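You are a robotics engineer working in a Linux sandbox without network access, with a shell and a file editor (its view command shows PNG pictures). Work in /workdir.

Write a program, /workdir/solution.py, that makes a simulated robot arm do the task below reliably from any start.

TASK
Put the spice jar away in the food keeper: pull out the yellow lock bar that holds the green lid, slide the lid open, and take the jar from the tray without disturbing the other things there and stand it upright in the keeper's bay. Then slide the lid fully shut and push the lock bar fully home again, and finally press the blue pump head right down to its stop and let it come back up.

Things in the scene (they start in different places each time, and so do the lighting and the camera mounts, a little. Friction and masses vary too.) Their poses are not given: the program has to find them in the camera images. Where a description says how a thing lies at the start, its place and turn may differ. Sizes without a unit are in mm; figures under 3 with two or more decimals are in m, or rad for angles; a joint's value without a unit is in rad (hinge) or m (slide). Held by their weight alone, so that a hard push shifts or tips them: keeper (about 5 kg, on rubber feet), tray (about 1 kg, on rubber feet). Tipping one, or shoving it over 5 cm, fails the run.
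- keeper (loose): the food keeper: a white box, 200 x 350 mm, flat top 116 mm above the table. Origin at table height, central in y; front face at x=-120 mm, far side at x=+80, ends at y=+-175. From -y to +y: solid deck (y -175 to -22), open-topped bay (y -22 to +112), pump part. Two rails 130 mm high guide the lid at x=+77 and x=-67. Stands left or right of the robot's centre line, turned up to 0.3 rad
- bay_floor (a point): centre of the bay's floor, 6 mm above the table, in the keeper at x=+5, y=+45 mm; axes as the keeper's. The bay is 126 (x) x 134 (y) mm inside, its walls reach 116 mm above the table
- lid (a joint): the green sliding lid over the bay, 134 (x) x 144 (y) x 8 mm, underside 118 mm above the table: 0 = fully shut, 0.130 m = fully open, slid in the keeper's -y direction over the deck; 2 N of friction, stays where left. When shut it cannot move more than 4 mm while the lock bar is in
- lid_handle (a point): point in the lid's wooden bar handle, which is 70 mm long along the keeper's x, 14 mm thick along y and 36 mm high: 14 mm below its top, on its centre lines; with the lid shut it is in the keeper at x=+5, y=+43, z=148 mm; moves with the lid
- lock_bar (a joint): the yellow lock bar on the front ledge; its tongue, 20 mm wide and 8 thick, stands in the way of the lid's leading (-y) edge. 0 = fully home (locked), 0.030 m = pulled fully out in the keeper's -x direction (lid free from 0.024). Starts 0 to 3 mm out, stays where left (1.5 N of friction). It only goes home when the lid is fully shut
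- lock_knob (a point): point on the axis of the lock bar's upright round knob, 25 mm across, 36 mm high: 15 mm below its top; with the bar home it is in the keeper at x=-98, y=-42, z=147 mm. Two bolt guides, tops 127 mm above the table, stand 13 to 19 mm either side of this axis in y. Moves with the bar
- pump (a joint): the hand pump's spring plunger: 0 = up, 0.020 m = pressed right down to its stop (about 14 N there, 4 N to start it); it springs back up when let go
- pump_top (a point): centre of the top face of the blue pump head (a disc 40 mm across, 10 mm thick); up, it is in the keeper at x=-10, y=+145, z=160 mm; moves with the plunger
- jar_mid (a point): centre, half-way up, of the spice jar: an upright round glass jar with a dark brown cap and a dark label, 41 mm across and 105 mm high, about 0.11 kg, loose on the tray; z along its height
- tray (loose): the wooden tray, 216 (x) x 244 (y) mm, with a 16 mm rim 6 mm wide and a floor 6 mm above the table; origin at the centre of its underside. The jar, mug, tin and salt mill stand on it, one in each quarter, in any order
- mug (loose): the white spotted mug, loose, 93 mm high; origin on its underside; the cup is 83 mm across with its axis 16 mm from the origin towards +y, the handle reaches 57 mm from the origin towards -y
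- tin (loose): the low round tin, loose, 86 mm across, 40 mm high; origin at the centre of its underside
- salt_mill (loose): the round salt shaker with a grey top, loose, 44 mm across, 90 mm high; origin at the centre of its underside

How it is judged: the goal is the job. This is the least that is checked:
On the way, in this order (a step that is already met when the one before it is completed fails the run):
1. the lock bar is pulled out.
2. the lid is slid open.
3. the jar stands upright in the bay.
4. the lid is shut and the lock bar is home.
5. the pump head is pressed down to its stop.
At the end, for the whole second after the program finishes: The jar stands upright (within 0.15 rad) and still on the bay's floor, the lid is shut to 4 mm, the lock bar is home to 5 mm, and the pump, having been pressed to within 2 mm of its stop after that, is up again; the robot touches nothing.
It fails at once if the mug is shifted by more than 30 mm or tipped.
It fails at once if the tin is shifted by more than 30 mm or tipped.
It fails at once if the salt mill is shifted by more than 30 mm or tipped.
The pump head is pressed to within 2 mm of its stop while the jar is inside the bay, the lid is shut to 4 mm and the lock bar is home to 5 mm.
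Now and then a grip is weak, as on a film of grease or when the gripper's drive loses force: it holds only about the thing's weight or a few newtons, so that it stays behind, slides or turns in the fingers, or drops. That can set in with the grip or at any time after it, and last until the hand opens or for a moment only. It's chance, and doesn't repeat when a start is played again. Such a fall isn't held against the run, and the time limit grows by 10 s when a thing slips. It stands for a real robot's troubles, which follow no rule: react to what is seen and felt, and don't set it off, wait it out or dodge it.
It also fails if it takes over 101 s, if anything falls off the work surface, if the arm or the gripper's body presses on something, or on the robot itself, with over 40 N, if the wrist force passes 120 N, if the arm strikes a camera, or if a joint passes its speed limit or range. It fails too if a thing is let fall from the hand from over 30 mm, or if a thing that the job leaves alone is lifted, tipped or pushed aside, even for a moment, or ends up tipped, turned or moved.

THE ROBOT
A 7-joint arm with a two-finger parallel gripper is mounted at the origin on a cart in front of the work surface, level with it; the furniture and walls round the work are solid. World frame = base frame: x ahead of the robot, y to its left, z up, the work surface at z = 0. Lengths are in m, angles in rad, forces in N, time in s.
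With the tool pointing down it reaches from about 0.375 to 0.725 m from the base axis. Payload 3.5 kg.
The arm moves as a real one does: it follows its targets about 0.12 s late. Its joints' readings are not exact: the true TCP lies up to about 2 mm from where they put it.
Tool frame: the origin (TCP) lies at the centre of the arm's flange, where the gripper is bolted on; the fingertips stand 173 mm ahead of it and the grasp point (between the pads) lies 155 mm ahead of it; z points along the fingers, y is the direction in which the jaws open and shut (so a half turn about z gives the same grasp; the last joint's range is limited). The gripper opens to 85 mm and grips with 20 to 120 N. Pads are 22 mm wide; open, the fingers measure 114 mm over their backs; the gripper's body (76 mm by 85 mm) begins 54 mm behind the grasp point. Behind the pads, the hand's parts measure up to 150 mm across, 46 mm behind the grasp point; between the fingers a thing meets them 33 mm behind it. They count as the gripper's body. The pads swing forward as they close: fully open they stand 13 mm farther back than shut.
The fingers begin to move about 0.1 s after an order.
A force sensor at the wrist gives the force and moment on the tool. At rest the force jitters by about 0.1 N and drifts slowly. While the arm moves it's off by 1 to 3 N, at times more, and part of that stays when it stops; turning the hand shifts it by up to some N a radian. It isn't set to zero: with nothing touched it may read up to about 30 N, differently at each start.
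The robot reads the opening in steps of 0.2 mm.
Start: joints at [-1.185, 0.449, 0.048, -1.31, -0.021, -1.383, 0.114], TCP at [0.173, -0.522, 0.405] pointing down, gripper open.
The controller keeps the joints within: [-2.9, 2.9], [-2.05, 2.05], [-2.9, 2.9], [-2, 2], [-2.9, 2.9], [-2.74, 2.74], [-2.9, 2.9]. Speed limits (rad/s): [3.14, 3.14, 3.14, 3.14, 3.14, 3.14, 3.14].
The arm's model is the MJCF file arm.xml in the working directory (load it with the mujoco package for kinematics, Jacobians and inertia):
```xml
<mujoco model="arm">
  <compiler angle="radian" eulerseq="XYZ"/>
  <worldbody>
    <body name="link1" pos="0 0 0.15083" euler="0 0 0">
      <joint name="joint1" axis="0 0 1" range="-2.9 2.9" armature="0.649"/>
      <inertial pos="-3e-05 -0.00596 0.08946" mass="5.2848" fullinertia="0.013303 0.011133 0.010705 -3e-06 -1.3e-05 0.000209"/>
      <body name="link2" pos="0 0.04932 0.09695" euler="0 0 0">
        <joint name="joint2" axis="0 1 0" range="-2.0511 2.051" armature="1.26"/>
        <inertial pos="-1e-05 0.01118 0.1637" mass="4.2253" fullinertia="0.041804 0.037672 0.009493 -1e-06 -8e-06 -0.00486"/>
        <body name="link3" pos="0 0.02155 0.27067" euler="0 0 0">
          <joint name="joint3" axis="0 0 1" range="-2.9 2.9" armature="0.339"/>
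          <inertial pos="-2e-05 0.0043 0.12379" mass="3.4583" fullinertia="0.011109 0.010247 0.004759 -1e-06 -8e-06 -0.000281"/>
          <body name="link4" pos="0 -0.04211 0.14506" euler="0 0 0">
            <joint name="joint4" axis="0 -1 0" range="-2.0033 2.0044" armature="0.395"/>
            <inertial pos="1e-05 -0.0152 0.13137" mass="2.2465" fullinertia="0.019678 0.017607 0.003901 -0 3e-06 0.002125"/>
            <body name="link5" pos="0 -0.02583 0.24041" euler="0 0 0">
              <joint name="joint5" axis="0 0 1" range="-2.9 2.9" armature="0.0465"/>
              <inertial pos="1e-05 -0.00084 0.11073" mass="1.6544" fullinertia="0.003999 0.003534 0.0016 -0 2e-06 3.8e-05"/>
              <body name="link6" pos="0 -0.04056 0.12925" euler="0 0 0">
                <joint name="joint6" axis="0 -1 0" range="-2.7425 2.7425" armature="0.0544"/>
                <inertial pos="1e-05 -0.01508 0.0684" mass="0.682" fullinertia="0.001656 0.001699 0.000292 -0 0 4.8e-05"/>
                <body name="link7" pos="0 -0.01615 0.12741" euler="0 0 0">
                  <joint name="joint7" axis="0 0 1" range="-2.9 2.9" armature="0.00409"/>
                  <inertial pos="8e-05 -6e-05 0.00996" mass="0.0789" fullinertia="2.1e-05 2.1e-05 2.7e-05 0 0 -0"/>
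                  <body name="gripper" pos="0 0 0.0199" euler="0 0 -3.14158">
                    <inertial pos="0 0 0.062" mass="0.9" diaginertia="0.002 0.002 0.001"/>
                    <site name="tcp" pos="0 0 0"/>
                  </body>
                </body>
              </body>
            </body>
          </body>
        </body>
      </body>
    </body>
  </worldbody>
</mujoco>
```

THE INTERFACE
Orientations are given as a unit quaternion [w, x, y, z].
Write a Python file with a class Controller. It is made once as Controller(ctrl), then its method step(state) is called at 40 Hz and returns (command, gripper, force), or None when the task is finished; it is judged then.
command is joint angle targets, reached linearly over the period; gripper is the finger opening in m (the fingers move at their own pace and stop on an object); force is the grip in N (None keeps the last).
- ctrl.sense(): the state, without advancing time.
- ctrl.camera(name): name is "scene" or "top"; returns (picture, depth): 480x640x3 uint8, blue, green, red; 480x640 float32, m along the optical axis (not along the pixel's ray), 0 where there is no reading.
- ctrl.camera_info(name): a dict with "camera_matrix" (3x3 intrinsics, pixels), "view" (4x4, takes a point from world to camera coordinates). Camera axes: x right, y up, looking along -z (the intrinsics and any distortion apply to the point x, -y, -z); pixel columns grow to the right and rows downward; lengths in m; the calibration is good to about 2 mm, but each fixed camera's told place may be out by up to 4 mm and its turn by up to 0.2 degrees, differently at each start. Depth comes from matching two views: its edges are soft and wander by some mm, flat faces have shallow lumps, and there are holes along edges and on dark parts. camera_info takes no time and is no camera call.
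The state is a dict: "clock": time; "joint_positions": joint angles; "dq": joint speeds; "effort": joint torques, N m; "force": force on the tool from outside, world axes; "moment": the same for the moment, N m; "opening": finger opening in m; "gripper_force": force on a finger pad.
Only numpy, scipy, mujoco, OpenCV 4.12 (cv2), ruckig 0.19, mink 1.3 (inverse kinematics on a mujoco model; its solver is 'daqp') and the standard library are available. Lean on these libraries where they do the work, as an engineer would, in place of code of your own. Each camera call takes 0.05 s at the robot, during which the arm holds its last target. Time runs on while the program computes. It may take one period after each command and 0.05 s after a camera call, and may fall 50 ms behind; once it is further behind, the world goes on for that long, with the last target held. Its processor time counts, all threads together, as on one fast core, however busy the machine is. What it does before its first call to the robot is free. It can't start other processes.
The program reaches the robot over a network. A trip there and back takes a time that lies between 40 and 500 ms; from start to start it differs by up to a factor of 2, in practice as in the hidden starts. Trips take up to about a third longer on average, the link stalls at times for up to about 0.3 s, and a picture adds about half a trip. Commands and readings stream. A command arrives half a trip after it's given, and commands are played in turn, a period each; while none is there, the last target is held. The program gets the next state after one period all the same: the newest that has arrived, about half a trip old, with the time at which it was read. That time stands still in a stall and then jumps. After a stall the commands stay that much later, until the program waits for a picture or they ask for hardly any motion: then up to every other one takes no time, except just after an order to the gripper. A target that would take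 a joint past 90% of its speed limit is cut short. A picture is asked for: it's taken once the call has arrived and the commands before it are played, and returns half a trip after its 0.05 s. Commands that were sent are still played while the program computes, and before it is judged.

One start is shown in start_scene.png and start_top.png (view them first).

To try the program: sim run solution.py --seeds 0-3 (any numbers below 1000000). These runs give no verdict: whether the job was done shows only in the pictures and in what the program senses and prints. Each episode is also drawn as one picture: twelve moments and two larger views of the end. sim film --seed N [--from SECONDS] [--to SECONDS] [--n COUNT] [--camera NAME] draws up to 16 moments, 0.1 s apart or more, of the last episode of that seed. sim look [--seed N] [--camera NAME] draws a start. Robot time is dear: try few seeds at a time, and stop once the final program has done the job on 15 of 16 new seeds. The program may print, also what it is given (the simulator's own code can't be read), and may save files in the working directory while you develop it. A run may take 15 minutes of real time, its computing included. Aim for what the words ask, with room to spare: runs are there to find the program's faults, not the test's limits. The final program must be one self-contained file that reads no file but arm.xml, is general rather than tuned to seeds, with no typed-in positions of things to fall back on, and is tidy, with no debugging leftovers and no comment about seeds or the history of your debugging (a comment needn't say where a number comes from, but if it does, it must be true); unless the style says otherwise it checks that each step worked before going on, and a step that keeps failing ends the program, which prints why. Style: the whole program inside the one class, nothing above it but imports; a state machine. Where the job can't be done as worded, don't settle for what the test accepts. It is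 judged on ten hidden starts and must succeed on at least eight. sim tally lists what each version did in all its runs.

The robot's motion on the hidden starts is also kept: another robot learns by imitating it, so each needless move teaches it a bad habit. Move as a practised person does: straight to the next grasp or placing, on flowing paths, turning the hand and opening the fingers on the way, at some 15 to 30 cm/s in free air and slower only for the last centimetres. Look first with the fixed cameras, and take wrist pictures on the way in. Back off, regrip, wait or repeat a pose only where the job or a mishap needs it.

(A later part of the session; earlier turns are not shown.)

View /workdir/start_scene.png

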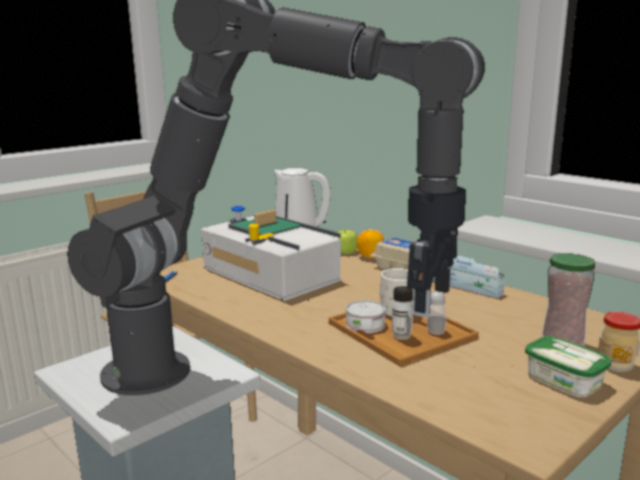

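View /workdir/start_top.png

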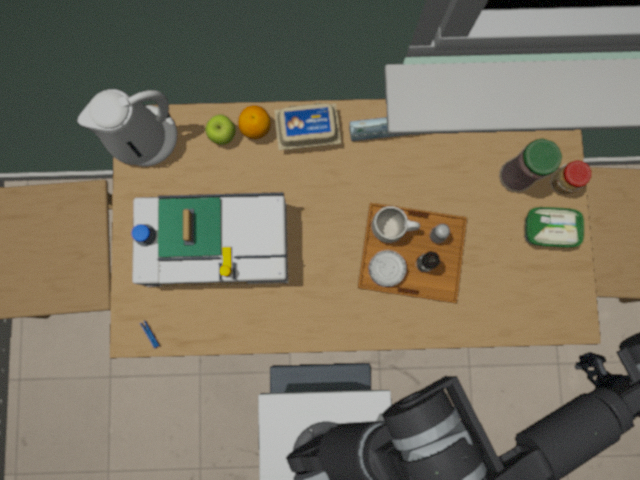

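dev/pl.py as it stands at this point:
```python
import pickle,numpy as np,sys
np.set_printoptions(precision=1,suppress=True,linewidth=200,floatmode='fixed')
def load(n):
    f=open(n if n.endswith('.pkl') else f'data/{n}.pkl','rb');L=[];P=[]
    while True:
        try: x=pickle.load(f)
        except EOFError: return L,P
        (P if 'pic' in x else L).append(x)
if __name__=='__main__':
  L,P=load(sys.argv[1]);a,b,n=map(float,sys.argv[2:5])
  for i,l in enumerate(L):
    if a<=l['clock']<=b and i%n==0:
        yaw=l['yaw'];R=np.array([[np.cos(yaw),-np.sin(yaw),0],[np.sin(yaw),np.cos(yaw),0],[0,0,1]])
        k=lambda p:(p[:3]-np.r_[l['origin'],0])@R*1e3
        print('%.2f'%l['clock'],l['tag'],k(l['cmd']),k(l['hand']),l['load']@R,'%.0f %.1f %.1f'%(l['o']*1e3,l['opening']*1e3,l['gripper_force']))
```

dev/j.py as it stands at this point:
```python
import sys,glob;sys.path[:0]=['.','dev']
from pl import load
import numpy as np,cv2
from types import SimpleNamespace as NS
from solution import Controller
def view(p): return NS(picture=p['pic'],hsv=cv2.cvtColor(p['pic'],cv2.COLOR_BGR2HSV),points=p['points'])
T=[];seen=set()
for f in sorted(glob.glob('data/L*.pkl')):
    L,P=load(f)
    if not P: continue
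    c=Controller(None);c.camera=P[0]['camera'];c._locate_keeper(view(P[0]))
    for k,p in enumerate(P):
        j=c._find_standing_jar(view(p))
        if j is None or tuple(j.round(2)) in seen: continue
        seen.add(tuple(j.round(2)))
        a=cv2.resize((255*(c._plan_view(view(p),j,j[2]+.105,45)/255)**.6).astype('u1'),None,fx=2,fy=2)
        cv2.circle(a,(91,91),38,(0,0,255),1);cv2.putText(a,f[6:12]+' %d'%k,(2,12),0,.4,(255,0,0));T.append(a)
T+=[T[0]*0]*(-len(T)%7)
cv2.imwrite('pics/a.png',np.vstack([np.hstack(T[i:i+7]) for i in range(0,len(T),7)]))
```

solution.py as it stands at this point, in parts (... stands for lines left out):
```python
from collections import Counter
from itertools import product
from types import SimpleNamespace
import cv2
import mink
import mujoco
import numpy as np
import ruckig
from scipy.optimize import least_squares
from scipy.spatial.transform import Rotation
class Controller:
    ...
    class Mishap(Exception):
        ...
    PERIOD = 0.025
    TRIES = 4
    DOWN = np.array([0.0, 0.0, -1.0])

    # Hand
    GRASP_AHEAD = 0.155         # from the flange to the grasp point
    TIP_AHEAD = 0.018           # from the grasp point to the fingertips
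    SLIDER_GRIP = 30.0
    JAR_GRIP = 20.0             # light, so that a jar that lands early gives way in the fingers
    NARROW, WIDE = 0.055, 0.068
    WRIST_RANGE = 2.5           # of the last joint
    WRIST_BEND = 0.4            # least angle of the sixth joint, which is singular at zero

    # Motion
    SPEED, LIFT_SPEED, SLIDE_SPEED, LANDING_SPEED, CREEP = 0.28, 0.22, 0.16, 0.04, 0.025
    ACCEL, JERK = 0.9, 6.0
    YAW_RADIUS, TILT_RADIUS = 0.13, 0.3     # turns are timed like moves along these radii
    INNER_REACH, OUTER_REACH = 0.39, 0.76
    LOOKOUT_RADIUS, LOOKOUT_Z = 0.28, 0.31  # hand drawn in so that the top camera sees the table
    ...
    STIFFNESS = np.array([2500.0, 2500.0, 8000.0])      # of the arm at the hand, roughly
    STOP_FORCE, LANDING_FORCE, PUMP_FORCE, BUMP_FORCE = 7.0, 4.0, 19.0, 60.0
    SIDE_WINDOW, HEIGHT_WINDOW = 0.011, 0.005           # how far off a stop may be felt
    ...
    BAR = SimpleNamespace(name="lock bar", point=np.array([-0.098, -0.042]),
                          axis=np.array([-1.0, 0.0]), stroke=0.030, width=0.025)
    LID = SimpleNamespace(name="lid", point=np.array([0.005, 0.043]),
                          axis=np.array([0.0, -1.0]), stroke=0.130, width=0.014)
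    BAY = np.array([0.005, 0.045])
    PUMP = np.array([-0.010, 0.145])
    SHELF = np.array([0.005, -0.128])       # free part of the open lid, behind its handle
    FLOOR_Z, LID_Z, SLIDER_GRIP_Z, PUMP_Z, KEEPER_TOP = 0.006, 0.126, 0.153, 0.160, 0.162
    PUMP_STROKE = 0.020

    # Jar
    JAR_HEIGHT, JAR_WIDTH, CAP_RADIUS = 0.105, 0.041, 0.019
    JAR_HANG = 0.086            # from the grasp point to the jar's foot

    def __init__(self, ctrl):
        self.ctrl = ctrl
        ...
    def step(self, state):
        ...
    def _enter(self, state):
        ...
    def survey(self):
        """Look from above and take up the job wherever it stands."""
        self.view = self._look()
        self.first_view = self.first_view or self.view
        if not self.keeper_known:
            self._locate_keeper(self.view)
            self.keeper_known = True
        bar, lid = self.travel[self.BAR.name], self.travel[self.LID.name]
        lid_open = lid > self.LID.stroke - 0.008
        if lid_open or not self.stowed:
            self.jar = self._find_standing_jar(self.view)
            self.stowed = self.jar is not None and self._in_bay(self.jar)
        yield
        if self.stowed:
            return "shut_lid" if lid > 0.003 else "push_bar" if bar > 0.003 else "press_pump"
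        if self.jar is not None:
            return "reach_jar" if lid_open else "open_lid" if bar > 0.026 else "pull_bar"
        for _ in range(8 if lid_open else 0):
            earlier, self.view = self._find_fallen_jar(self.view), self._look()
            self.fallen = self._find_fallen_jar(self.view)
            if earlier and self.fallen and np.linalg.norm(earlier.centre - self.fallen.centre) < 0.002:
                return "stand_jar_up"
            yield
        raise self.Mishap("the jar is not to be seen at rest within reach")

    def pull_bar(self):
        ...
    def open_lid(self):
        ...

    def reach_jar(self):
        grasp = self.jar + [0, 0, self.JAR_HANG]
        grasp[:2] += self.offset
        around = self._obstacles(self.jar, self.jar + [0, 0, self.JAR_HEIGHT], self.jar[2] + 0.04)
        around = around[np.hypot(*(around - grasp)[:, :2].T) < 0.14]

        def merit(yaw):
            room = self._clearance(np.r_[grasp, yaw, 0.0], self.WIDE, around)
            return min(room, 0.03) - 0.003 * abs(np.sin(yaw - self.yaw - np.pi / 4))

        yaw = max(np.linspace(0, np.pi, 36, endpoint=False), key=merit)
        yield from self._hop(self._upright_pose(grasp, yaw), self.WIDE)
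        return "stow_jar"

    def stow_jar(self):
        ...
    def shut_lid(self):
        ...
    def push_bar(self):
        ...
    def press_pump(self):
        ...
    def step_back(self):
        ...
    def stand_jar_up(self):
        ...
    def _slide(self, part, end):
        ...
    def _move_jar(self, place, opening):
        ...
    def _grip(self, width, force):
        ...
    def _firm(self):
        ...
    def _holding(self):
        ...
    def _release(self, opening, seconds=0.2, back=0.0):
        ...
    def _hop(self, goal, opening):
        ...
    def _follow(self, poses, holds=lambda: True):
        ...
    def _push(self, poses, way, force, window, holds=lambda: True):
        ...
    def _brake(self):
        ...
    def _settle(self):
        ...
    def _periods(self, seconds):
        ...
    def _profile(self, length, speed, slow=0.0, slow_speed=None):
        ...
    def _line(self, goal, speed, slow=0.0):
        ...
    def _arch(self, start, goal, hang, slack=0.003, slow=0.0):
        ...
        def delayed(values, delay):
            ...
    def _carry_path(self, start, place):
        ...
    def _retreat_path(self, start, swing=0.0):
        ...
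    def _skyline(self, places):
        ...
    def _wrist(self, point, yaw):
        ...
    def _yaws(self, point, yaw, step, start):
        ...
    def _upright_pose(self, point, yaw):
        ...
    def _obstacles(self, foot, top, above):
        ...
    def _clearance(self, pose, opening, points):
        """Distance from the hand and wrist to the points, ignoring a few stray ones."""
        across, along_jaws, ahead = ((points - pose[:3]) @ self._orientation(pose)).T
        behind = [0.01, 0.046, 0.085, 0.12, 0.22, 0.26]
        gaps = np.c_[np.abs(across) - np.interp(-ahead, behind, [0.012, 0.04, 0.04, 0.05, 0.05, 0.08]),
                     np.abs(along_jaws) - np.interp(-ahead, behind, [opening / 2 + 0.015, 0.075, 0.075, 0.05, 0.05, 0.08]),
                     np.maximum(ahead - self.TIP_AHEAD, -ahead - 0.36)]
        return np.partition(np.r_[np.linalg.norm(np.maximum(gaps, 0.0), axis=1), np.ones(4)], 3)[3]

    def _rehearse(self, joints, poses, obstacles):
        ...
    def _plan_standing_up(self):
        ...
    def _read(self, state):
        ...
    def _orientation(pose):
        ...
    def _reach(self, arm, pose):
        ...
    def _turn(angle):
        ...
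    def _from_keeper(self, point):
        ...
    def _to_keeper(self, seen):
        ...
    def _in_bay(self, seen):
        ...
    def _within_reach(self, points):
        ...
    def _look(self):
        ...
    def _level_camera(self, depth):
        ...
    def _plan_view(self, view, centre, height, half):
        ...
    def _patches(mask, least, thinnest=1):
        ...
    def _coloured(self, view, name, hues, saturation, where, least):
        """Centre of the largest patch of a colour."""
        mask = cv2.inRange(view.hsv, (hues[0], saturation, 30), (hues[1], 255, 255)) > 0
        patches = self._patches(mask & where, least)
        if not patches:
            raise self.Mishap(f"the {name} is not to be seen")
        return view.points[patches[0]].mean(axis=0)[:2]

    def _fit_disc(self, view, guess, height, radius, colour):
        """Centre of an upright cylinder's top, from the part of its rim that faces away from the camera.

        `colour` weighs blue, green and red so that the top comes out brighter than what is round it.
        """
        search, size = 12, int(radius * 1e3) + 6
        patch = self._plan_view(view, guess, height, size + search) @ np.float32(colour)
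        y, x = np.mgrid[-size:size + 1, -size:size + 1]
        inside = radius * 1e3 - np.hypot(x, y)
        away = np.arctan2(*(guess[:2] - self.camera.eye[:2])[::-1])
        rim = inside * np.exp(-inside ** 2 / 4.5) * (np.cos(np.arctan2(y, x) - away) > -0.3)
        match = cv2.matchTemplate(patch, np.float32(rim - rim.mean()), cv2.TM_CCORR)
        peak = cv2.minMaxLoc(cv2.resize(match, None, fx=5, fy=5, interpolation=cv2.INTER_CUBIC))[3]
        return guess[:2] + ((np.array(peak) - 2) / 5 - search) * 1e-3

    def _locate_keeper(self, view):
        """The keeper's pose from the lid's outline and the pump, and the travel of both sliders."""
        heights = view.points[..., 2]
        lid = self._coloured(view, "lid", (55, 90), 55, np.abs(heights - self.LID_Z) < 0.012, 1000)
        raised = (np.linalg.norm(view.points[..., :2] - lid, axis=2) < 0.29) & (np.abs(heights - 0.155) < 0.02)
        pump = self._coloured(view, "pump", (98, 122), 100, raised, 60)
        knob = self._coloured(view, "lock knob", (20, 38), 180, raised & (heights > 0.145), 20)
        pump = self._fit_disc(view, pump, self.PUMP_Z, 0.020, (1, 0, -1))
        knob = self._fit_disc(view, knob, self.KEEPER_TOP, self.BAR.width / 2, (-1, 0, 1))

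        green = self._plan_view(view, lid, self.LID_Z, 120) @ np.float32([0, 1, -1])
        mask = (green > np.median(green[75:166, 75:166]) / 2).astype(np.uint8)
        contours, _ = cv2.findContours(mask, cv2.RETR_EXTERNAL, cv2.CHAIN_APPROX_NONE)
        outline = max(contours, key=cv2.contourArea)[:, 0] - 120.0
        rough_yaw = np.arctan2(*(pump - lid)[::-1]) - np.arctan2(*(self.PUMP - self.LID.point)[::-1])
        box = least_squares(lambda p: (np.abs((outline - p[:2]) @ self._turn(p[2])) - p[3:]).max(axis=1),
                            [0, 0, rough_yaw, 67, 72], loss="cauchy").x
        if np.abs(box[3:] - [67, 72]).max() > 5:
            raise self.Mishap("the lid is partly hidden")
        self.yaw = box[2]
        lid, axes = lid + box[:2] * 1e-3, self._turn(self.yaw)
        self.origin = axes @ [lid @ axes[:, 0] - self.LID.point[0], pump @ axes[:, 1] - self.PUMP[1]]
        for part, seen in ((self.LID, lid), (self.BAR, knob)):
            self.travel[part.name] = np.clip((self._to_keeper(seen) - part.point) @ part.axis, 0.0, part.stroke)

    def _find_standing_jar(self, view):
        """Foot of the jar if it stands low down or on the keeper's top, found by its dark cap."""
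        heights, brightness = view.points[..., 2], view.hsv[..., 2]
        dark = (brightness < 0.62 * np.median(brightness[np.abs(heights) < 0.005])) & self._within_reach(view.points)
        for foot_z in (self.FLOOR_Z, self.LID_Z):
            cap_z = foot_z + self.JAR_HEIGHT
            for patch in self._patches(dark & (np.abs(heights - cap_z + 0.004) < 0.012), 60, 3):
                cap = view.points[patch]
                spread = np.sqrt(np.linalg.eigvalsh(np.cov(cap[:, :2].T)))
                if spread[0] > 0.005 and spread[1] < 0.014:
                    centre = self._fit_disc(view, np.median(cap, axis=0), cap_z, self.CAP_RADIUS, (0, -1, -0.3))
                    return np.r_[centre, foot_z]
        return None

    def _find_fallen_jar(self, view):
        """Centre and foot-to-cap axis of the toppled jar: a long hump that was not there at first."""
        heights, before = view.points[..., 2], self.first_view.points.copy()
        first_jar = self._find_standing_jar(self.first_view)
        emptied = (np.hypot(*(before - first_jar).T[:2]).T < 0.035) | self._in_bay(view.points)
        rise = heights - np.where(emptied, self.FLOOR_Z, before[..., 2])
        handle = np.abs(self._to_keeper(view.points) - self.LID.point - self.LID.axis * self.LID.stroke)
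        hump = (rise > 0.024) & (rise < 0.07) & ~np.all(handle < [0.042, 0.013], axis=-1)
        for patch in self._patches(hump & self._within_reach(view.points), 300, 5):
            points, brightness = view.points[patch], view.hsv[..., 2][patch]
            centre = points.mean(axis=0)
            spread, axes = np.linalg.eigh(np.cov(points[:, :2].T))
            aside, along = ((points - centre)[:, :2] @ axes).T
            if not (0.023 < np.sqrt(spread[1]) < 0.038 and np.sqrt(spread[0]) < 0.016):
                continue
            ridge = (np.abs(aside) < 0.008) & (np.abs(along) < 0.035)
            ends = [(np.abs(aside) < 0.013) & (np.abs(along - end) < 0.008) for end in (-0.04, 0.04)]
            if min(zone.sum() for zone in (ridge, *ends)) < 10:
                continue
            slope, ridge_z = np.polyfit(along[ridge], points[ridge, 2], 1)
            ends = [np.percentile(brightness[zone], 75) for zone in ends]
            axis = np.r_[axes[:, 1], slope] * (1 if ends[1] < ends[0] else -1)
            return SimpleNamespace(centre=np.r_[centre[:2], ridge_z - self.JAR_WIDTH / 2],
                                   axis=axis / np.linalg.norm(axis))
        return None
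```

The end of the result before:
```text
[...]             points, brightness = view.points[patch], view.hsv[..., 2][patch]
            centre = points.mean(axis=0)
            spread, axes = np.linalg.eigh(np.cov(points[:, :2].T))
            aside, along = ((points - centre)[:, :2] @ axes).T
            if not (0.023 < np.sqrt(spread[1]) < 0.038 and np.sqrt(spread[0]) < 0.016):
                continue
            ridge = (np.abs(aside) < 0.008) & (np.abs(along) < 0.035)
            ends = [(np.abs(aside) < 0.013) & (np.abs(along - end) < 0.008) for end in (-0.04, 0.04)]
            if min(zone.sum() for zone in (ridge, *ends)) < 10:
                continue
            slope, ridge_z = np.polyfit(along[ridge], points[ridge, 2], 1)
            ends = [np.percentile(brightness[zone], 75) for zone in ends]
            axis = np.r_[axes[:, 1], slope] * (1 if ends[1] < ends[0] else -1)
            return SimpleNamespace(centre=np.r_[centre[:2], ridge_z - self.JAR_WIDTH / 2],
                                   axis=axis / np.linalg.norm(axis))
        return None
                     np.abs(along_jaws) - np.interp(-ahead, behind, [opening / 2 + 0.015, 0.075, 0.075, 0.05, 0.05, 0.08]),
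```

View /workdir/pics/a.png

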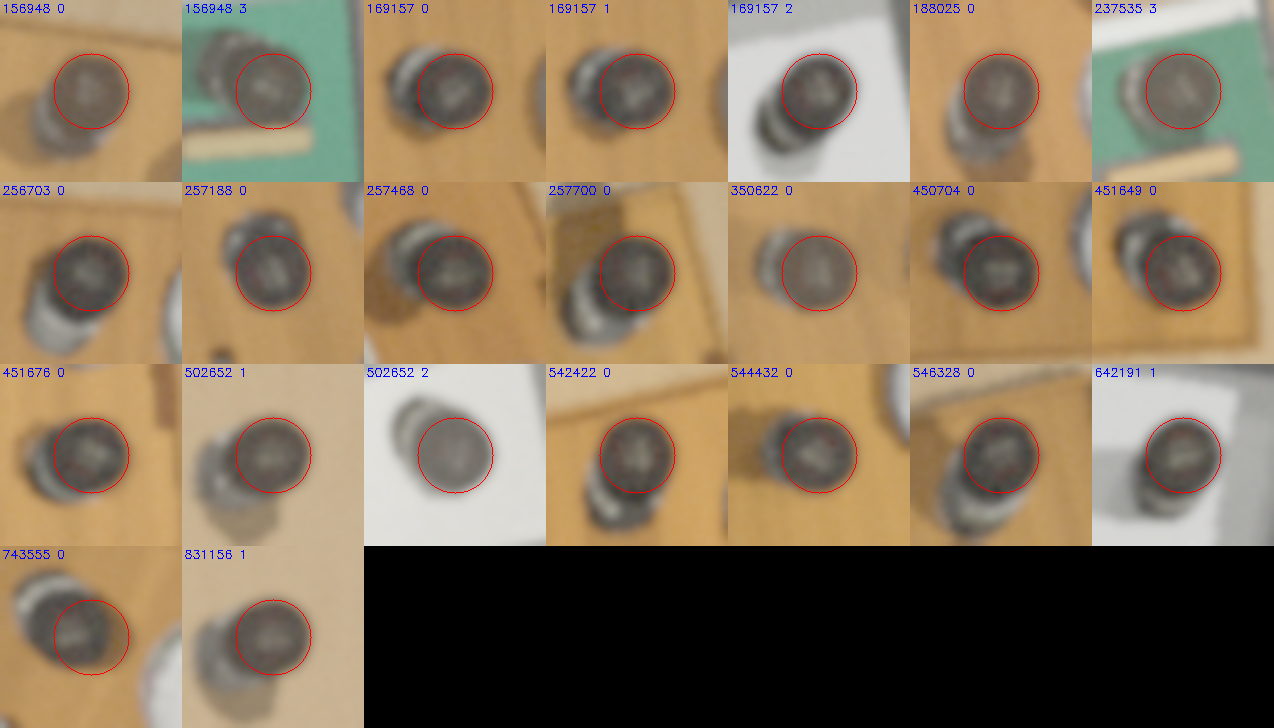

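```bash
cd /workdir; cp solution.py dev/prev.py; python - <<'E'
s=open('solution.py').read()
def rep(a,b):
    global s
    assert s.count(a)==1,(s.count(a),a)
    s=s.replace(a,b)
a=s.index("    def _fit_disc");b=s.index("        y, x = np.mgrid[-size")
s=s[:a]+'''    def _fit_disc(self, view, guess, height, radius):
        """Centre of an upright cylinder's top, from the part of its rim that faces away from the camera."""
        search, size = 10, int(radius * 1e3) + 6
        patch = self._plan_view(view, guess, height, size + search)
        colour = np.median(self._plan_view(view, guess, height, int(radius * 500)), axis=(0, 1))
        likeness = -np.tanh(np.linalg.norm(patch - colour, axis=2) / 50)
'''+s[b:]
rep("cv2.matchTemplate(patch, np.float32","cv2.matchTemplate(likeness, np.float32")
rep("self.PUMP_Z, 0.020, (1, 0, -1))","self.PUMP_Z, self.PUMP_RADIUS)")
rep("    PUMP_STROKE = 0.020\n","    PUMP_STROKE, PUMP_RADIUS = 0.020, 0.020\n")
rep(" / 2, (-1, 0, 1))"," / 2)")
rep("self.CAP_RADIUS, (0, -1, -0.3))","self.CAP_RADIUS)")
rep("inside = radius * 1e3 - np.hypot(x, y)","inside = radius * 1e3 - 1 - np.hypot(x, y)      # blur eats into the top's own colour")
rep('''        gaps = np.c_[np.abs(across) - np.interp(-ahead, behind, [0.012, 0.04, 0.04, 0.05, 0.05, 0.08]),
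                     np.abs(along_jaws) - np.interp(-ahead, behind, [opening / 2 + 0.015, 0.075, 0.075, 0.05, 0.05, 0.08]),
''','''        half_thickness = [0.012, 0.04, 0.04, 0.05, 0.05, 0.08]
        half_width = [opening / 2 + 0.015, 0.075, 0.075, 0.05, 0.05, 0.08]
        gaps = np.c_[np.abs(across) - np.interp(-ahead, behind, half_thickness),
                     np.abs(along_jaws) - np.interp(-ahead, behind, half_width),
''')
rep("self.first_view.points.copy()","self.first_view.points")
rep("np.hypot(*(before - first_jar).T[:2]).T < 0.035","np.linalg.norm((before - first_jar)[..., :2], axis=2) < 0.035")
rep("            ends = [np.percentile(brightness[zone], 75) for zone in ends]\n            axis = np.r_[axes[:, 1], slope] * (1 if ends[1] < ends[0] else -1)",
    "            back, front = (np.percentile(brightness[zone], 75) for zone in ends)\n            axis = np.r_[axes[:, 1], slope] * (1 if front < back else -1)      # the cap is the darker end")
rep('''        for _ in range(8 if lid_open else 0):
''','''        for _ in range(8 if lid_open else 0):       # a toppled jar may still be rolling
''')
rep('''        def merit(yaw):
''','''        def merit(yaw):
            """Room round the hand; where there is plenty, half of the turn from the lid to the bay."""
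''')
rep("    JAR_GRIP = 20.0             # light, so that a jar that lands early gives way in the fingers\n","    JAR_GRIP = 20.0\n")
rep("    NARROW, WIDE = 0.055, 0.068\n","    NARROW, WIDE = 0.055, 0.068     # finger openings\n")
open('solution.py','w').write(s)
E
python dev/j.py; cat > dev/cmp.py <<'E'
import sys,glob,pickle;sys.path[:0]=['.','dev']
from pl import load
import numpy as np,cv2
from types import SimpleNamespace as NS
import solution,prev
np.set_printoptions(precision=1,suppress=True,linewidth=200)
def view(p): return NS(picture=p['pic'],hsv=cv2.cvtColor(p['pic'],cv2.COLOR_BGR2HSV),points=p['points'])
D=[]
for f in sorted(glob.glob('data/L*.pkl')):
    L,P=load(f)
    if not P: continue
    r=[]
    for m in(solution,prev):
        c=m.Controller(None);c.camera=P[0]['camera'];c._locate_keeper(view(P[0]));r.append(np.r_[c.origin,c._find_standing_jar(view(P[0]))[:2],list(c.travel.values())]*1e3)
    D.append(np.r_[(r[0]-r[1])[:4],r[0][4:]])
D=np.array(D);print(len(D));print(np.unique(D.round(0),axis=0))
E
python dev/cmp.py
```

View /workdir/pics/a.png

```text
24
[[-1.0 -2.0  0.0  0.0  0.0  1.0]
 [-1.0 -2.0 -0.0  0.0  0.0  3.0]
 [-0.0 -2.0 -0.0  0.0  0.0  1.0]
 [-0.0 -1.0 -1.0  0.0  0.0  2.0]
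 [-0.0 -1.0 -1.0  0.0  0.0  3.0]
 [-0.0 -1.0 -0.0  0.0  0.0  0.0]
 [ 0.0 -1.0  0.0 -0.0  0.0  4.0]
 [-0.0  0.0 -1.0 -0.0  0.0  1.0]
 [ 0.0 -0.0  0.0 -0.0  0.0  2.0]
 [ 0.0 -0.0 -0.0  0.0  1.0  1.0]
 [ 0.0  0.0  0.0  0.0  1.0  2.0]
 [-0.0  1.0 -7.0 -2.0  2.0  3.0]
 [ 0.0  1.0 -0.0 -0.0  1.0  2.0]]
```

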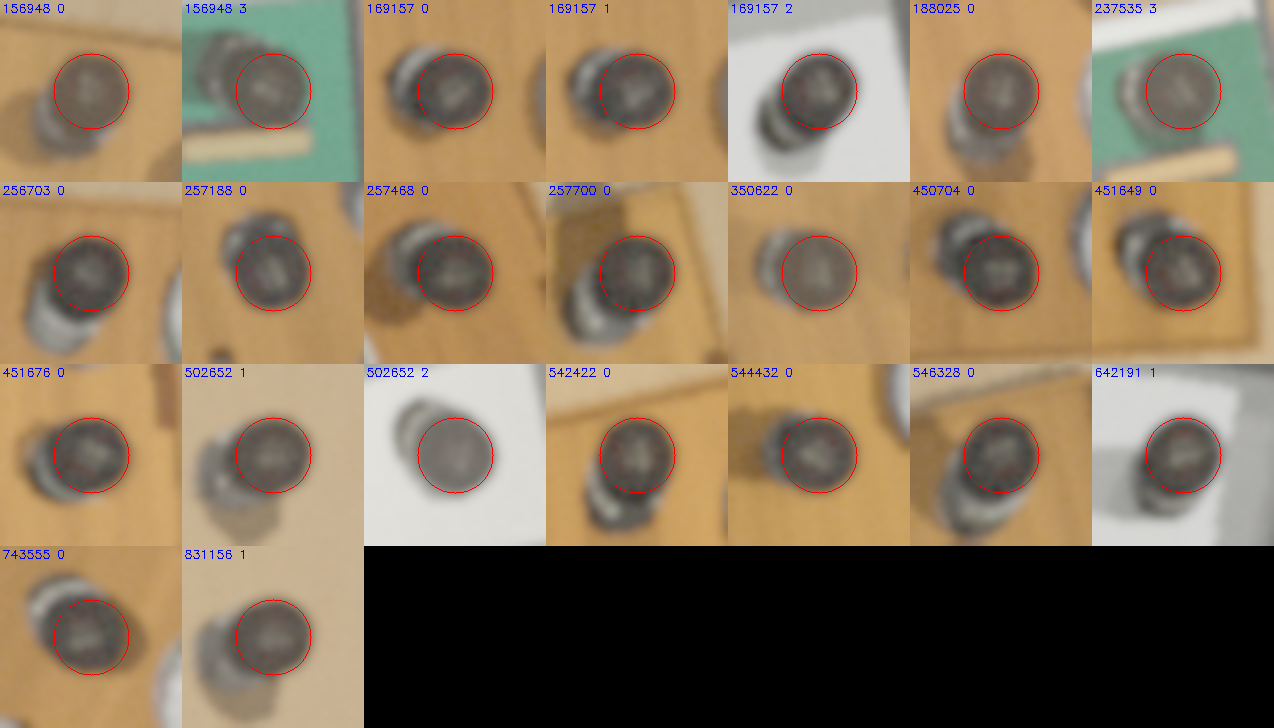

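```bash
cd /workdir; python - <<'E'
s=open('solution.py').read()
s=s.replace("    PUMP_STROKE, PUMP_RADIUS = 0.020, 0.020\n","    PUMP_STROKE = 0.020\n    PUMP_RADIUS = 0.018         # of the evenly coloured part of its head\n")
open('solution.py','w').write(s)
E
python dev/cmp.py; python dev/marg.py | grep fallen | sort -u | head; awk 'length>120' solution.py; sed -n 305,490p solution.py; sim run solution.py --seeds 1000-1003
```

```text
24
[[ 0.0 -2.0 -7.0 -2.0  0.0  3.0]
 [ 0.0 -2.0 -0.0  0.0  0.0  1.0]
 [ 0.0 -1.0 -1.0 -0.0  0.0  1.0]
 [-0.0 -1.0  0.0 -0.0  0.0  1.0]
 [-0.0 -1.0  0.0  0.0  0.0  2.0]
 [-0.0 -0.0  0.0  0.0  0.0  1.0]
 [ 0.0  0.0 -0.0  0.0  0.0  3.0]
 [-0.0  0.0  0.0 -0.0  0.0  4.0]
 [ 0.0  1.0 -1.0  0.0  0.0  3.0]
 [ 0.0  1.0 -1.0  0.0  1.0  2.0]
 [ 0.0  1.0 -0.0  0.0  0.0  0.0]
 [ 0.0  1.0 -0.0  0.0  0.0  1.0]]
   fallen [ 1.8 -9.8  0.1]
   fallen [ 2.0 -9.8 -0.3]
   fallen [ 3.3  9.4 -0.2]
   fallen [ 3.4  9.4 -0.3]
   fallen [ 9.4  3.5 -0.1]
   fallen [ 9.5  3.1 -0.1]
   fallen [9.4 3.3 0.2]
   fallen [9.5 3.2 0.4]
        self.grip, self.free_above = force, np.inf
        firm = touching = 0
        for _ in range(self._periods(3.0)):
            if self.reading["opening"] > width + 0.008:
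                self.opening = 0.0
            clock = self.reading["clock"]
            yield
            gap = self.reading["opening"]
            if self.opening > 0 or self.reading["clock"] == clock or gap > width + 0.003:
                continue
            if gap < width - 0.009:
                raise self.Mishap("the fingers closed on nothing")
            touching += 1
            firm = firm + 1 if self._firm() else 0
            if firm >= 2 or touching >= 12:
                self.held = gap
                return firm >= 2
        raise self.Mishap("the fingers did not close")

    def _firm(self):
        return self.reading["gripper_force"] > 0.5 * self.grip

    def _holding(self):
        return abs(self.reading["opening"] - self.held) < 0.004

    def _release(self, opening, seconds=0.2, back=0.0):
        """Open the fingers while the ordered pose eases back to where the hand really is."""
        self.opening = opening
        start = self.pose
        change = np.r_[self.hand - back - start[:3], 0.0, 0.0]
        seconds = max(seconds, np.linalg.norm(change) / self.SLIDE_SPEED)
        for share in np.linspace(0, 1, self._periods(seconds) + 1)[1:]:
            self.pose = start + change * share ** 2 * (3 - 2 * share)
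            yield

    def _hop(self, goal, opening):
        """Take the empty hand over everything to a grasp, setting the fingers on the way."""
        path = self._arch(self.pose, goal, self.TIP_AHEAD)
        self.free_above = goal[2] + 0.035
        yield from self._follow(path.poses[:path.clear])
        self.opening = opening
        yield from self._follow(path.poses[path.clear:])

    def _follow(self, poses, holds=lambda: True):
        """Order the poses in turn. Breaks off and returns False as soon as `holds` fails."""
        for pose in poses:
            self.pose = pose
            yield
            if not holds():
                return False
        return True

    def _push(self, poses, way, force, window, holds=lambda: True):
        """Follow poses that end at a stop, and creep on along `way` until the stop is felt.

        While creeping, the order leads the measured hand by little more than it takes to
        build up `force`, which keeps the contact gentle however late the readings are.
        Returns False if `holds` fails first.
        """
        start, lead = self.hand, force / (self.STIFFNESS @ way ** 2)
        for tick in range(len(poses) + self._periods(3.0)):
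            if tick < len(poses):
                pose = poses[tick]
            elif (self.hand - poses[-1][:3]) @ way > window:
                break
            else:
                lead += 0.004 * self.PERIOD
                room = (self.pose[:3] - self.hand) @ way < lead
                pose = self.pose + room * np.r_[way * self.CREEP * self.PERIOD, 0.0, 0.0]
            if not (yield from self._follow([pose], holds)):
                return False
            excess = -self.load @ way - force
            under_way = tick >= len(poses) or (self.hand - start) @ way > 0.005
            halted = under_way and np.linalg.norm(self.hand_speed) < 0.008
            if excess > (0.0 if halted else 12.0):
                return True
        raise self.Mishap("no stop was felt")

    def _brake(self):
        """Come to rest smoothly, but go no lower."""
        stride = self.pose - self.last_pose
        stride[2] = max(stride[2], 0.0)
        for share in np.linspace(1, 0, self._periods(0.2)):
            self.pose = self.pose + share * stride
            yield

    def _settle(self):
        """Wait until the readings show that the hand has come to rest at its order."""
        for _ in range(self._periods(1.0)):
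            if np.linalg.norm(self.hand - self.pose[:3]) < 0.003 and np.linalg.norm(self.hand_speed) < 0.02:
                return
            yield

    # ------------------------------------------------------------------ paths

    def _periods(self, seconds):
        return int(np.ceil(seconds / self.PERIOD))

    def _profile(self, length, speed, slow=0.0, slow_speed=None):
        """Share of a rest-to-rest move done after each period; its last `slow` m go at `slow_speed`."""
        if length < 1e-4:
            return np.ones(1)
        legs = [(length, slow_speed if slow else speed, 0.0)]
        if slow and length > slow + 0.006:
            legs.insert(0, (length - slow, speed, slow_speed))
        move = ruckig.InputParameter(1)
        move.max_acceleration, move.max_jerk = [self.ACCEL], [self.JERK]
        done, time = [], self.PERIOD
        for position, top_speed, end_speed in legs:
            move.target_position, move.target_velocity, move.max_velocity = [position], [end_speed], [top_speed]
            leg = ruckig.Trajectory(1)
            ruckig.Ruckig(1).calculate(move, leg)
            while time < leg.duration:
                done.append(leg.at_time(time)[0][0])
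                time += self.PERIOD
            time -= leg.duration
            move.current_position, move.current_velocity = [position], [end_speed]
        return np.r_[done, length] / length

    def _line(self, goal, speed, slow=0.0):
        change = goal - self.pose
        return self.pose + np.outer(self._profile(np.linalg.norm(change[:3]), speed, slow, self.CREEP), change)

    def _arch(self, start, goal, hang, slack=0.003, slow=0.0):
        """One flowing path up, across and down to a goal.

        The three moves overlap as far as they can while whatever hangs `hang` below the
        grasp point stays above the skyline. Within `slack` of either end it may be lower.
        Gives the poses, and the indices at which it is clear of the start and begins its landing.
        """
        length = max(np.hypot(*(goal - start)[:2]), abs(goal[4] - start[4]) * self.TILT_RADIUS,
                     abs(self._wrist(goal, goal[3]) - self._wrist(start, start[3])) * self.YAW_RADIUS)
        share = np.r_[0.0, self._profile(length, self.SPEED)]
        across = start + np.outer(share, goal - start)
        radius = np.hypot(*across[:, :2].T)
        bow = max(min(self.INNER_REACH, radius[0], radius[-1]) - radius.min(), 0.0)
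        across[:, :2] *= (1 + 4 * share * (1 - share) * bow / radius)[:, None]

        lowest = self._skyline(across[:, :2]) + hang + 0.008 + 0.04 * np.abs(np.sin(across[:, 4]))
        apex = max(lowest.max() + 0.012, start[2], goal[2])
        lowest[(share * length <= slack) | ((1 - share) * length <= slack)] = -np.inf
        rise, fall = apex - start[2], apex - goal[2]
        up = rise * np.r_[0.0, self._profile(rise, self.LIFT_SPEED)]
        down = fall * np.r_[0.0, self._profile(fall, self.LIFT_SPEED, slow, self.LANDING_SPEED)]
        ticks = np.arange(len(up) + len(share) + len(down))

        def delayed(values, delay):
            return values[np.clip(ticks - delay, 0, len(values) - 1)]

        height = start[2] + delayed(up, 0)
        set_off = next(d for d in ticks if np.all(height >= delayed(lowest, d)))
        sink = next(d for d in ticks[max(len(up) - 4, 0):]
                    if np.all(height - delayed(down, d) >= delayed(lowest, set_off)))
        poses = delayed(across, set_off)
        poses[:, 2] = height - delayed(down, sink)
        return SimpleNamespace(poses=poses[1:max(len(up), set_off + len(share), sink + len(down))],
                               clear=set_off + np.argmax(share * length > slack),
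                               landing=sink + np.argmax(down >= fall - slow - 0.008))

    def _carry_path(self, start, place):
        """The last stretch is slow enough for a jar that has slid down in the fingers."""
        return self._arch(start, place - [0, 0, 0.001, 0, 0], self.JAR_HANG + 0.012, slack=0.012, slow=0.030)

    def _retreat_path(self, start, swing=0.0):
        lookout = self._turn(swing) @ start[:2] * self.LOOKOUT_RADIUS / np.hypot(*start[:2])
        return self._arch(start, np.r_[lookout, self.LOOKOUT_Z, start[3] + swing, 0.0], self.TIP_AHEAD)

    def _skyline(self, places):
        """Height of the tallest thing that the hand could meet at each of these places."""
        local = (places - self._from_keeper([-0.03, 0.0])) @ self._turn(self.yaw)
        over_keeper = np.all(np.abs(local) < [0.165, 0.225], axis=1)
        skyline = np.where(over_keeper, self.KEEPER_TOP, self.FLOOR_Z + self.JAR_HEIGHT)
        if self.jar is not None:
            over_jar = np.hypot(*(places - self.jar[:2]).T) < 0.1
            skyline = np.maximum(skyline, over_jar * (self.jar[2] + self.JAR_HEIGHT))
        return skyline

    def _wrist(self, point, yaw):
        """About what angle the last joint has when the upright hand is at this point and yaw."""
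        return np.arctan2(point[1], point[0]) + self.mid_yaw - yaw

    def _yaws(self, point, yaw, step, start):
        """The yaws, multiples of `step` from `yaw`, that the last joint allows; nearest to `start` first."""
        yaws = start + (yaw - start) % step + np.arange(-2 * np.pi, 2 * np.pi, step)
        allowed = [y for y in yaws if abs(self._wrist(point, y)) < self.WRIST_RANGE]
        return sorted(allowed, key=lambda y: abs(y - start) + 0.1 * abs(self._wrist(point, y)))
seed 1000: ran (27.82 s, 0.08 s of it while the program computed)
  peaks (forces smoothed over 0.04 s; joint_speed as a share of its limit): {'wrist_N': 30.05, 'joint_speed': 0.76}
  printed:
      0.3 s  pull_bar
      3.8 s  open_lid
      7.6 s  reach_jar
     10.2 s  stow_jar
     14.9 s  shut_lid
     19.3 s  push_bar
     22.8 s  press_pump
     26.4 s  done
seed 1001: ran (32.11 s, 0.36 s of it while the program computed)
  peaks (forces smoothed over 0.04 s; joint_speed as a share of its limit): {'wrist_N': 29.39, 'joint_speed': 0.7}
  printed:
      0.6 s  pull_bar
      6.0 s  open_lid
     10.3 s  reach_jar
     12.7 s  stow_jar
     17.8 s  shut_lid
     23.0 s  push_bar
     26.5 s  press_pump
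     30.6 s  done
seed 1002: ran (28.81 s, 0.09 s of it while the program computed)
  peaks (forces smoothed over 0.04 s; joint_speed as a share of its limit): {'wrist_N': 33.24, 'joint_speed': 0.69}
  printed:
      0.3 s  pull_bar
      3.8 s  open_lid
      7.7 s  reach_jar
     10.5 s  stow_jar
     15.3 s  shut_lid
     19.8 s  push_bar
     23.7 s  press_pump
     27.3 s  done
seed 1003: ran (30.84 s, 0.07 s of it while the program computed)
  peaks (forces smoothed over 0.04 s; joint_speed as a share of its limit): {'wrist_N': 23.88, 'joint_speed': 0.71}
  printed:
      0.3 s  pull_bar
      5.5 s  open_lid
      9.5 s  reach_jar
     11.7 s  stow_jar
     16.7 s  shut_lid
     21.8 s  push_bar
     25.3 s  press_pump
     29.4 s  done
seed 1000 drawn, picture: /workdir/pics/film_42_1000.png
seed 1001 drawn, picture: /workdir/pics/film_42_1001.png
seed 1002 drawn, picture: /workdir/pics/film_42_1002.png
seed 1003 drawn, picture: /workdir/pics/film_42_1003.png
4 run
```

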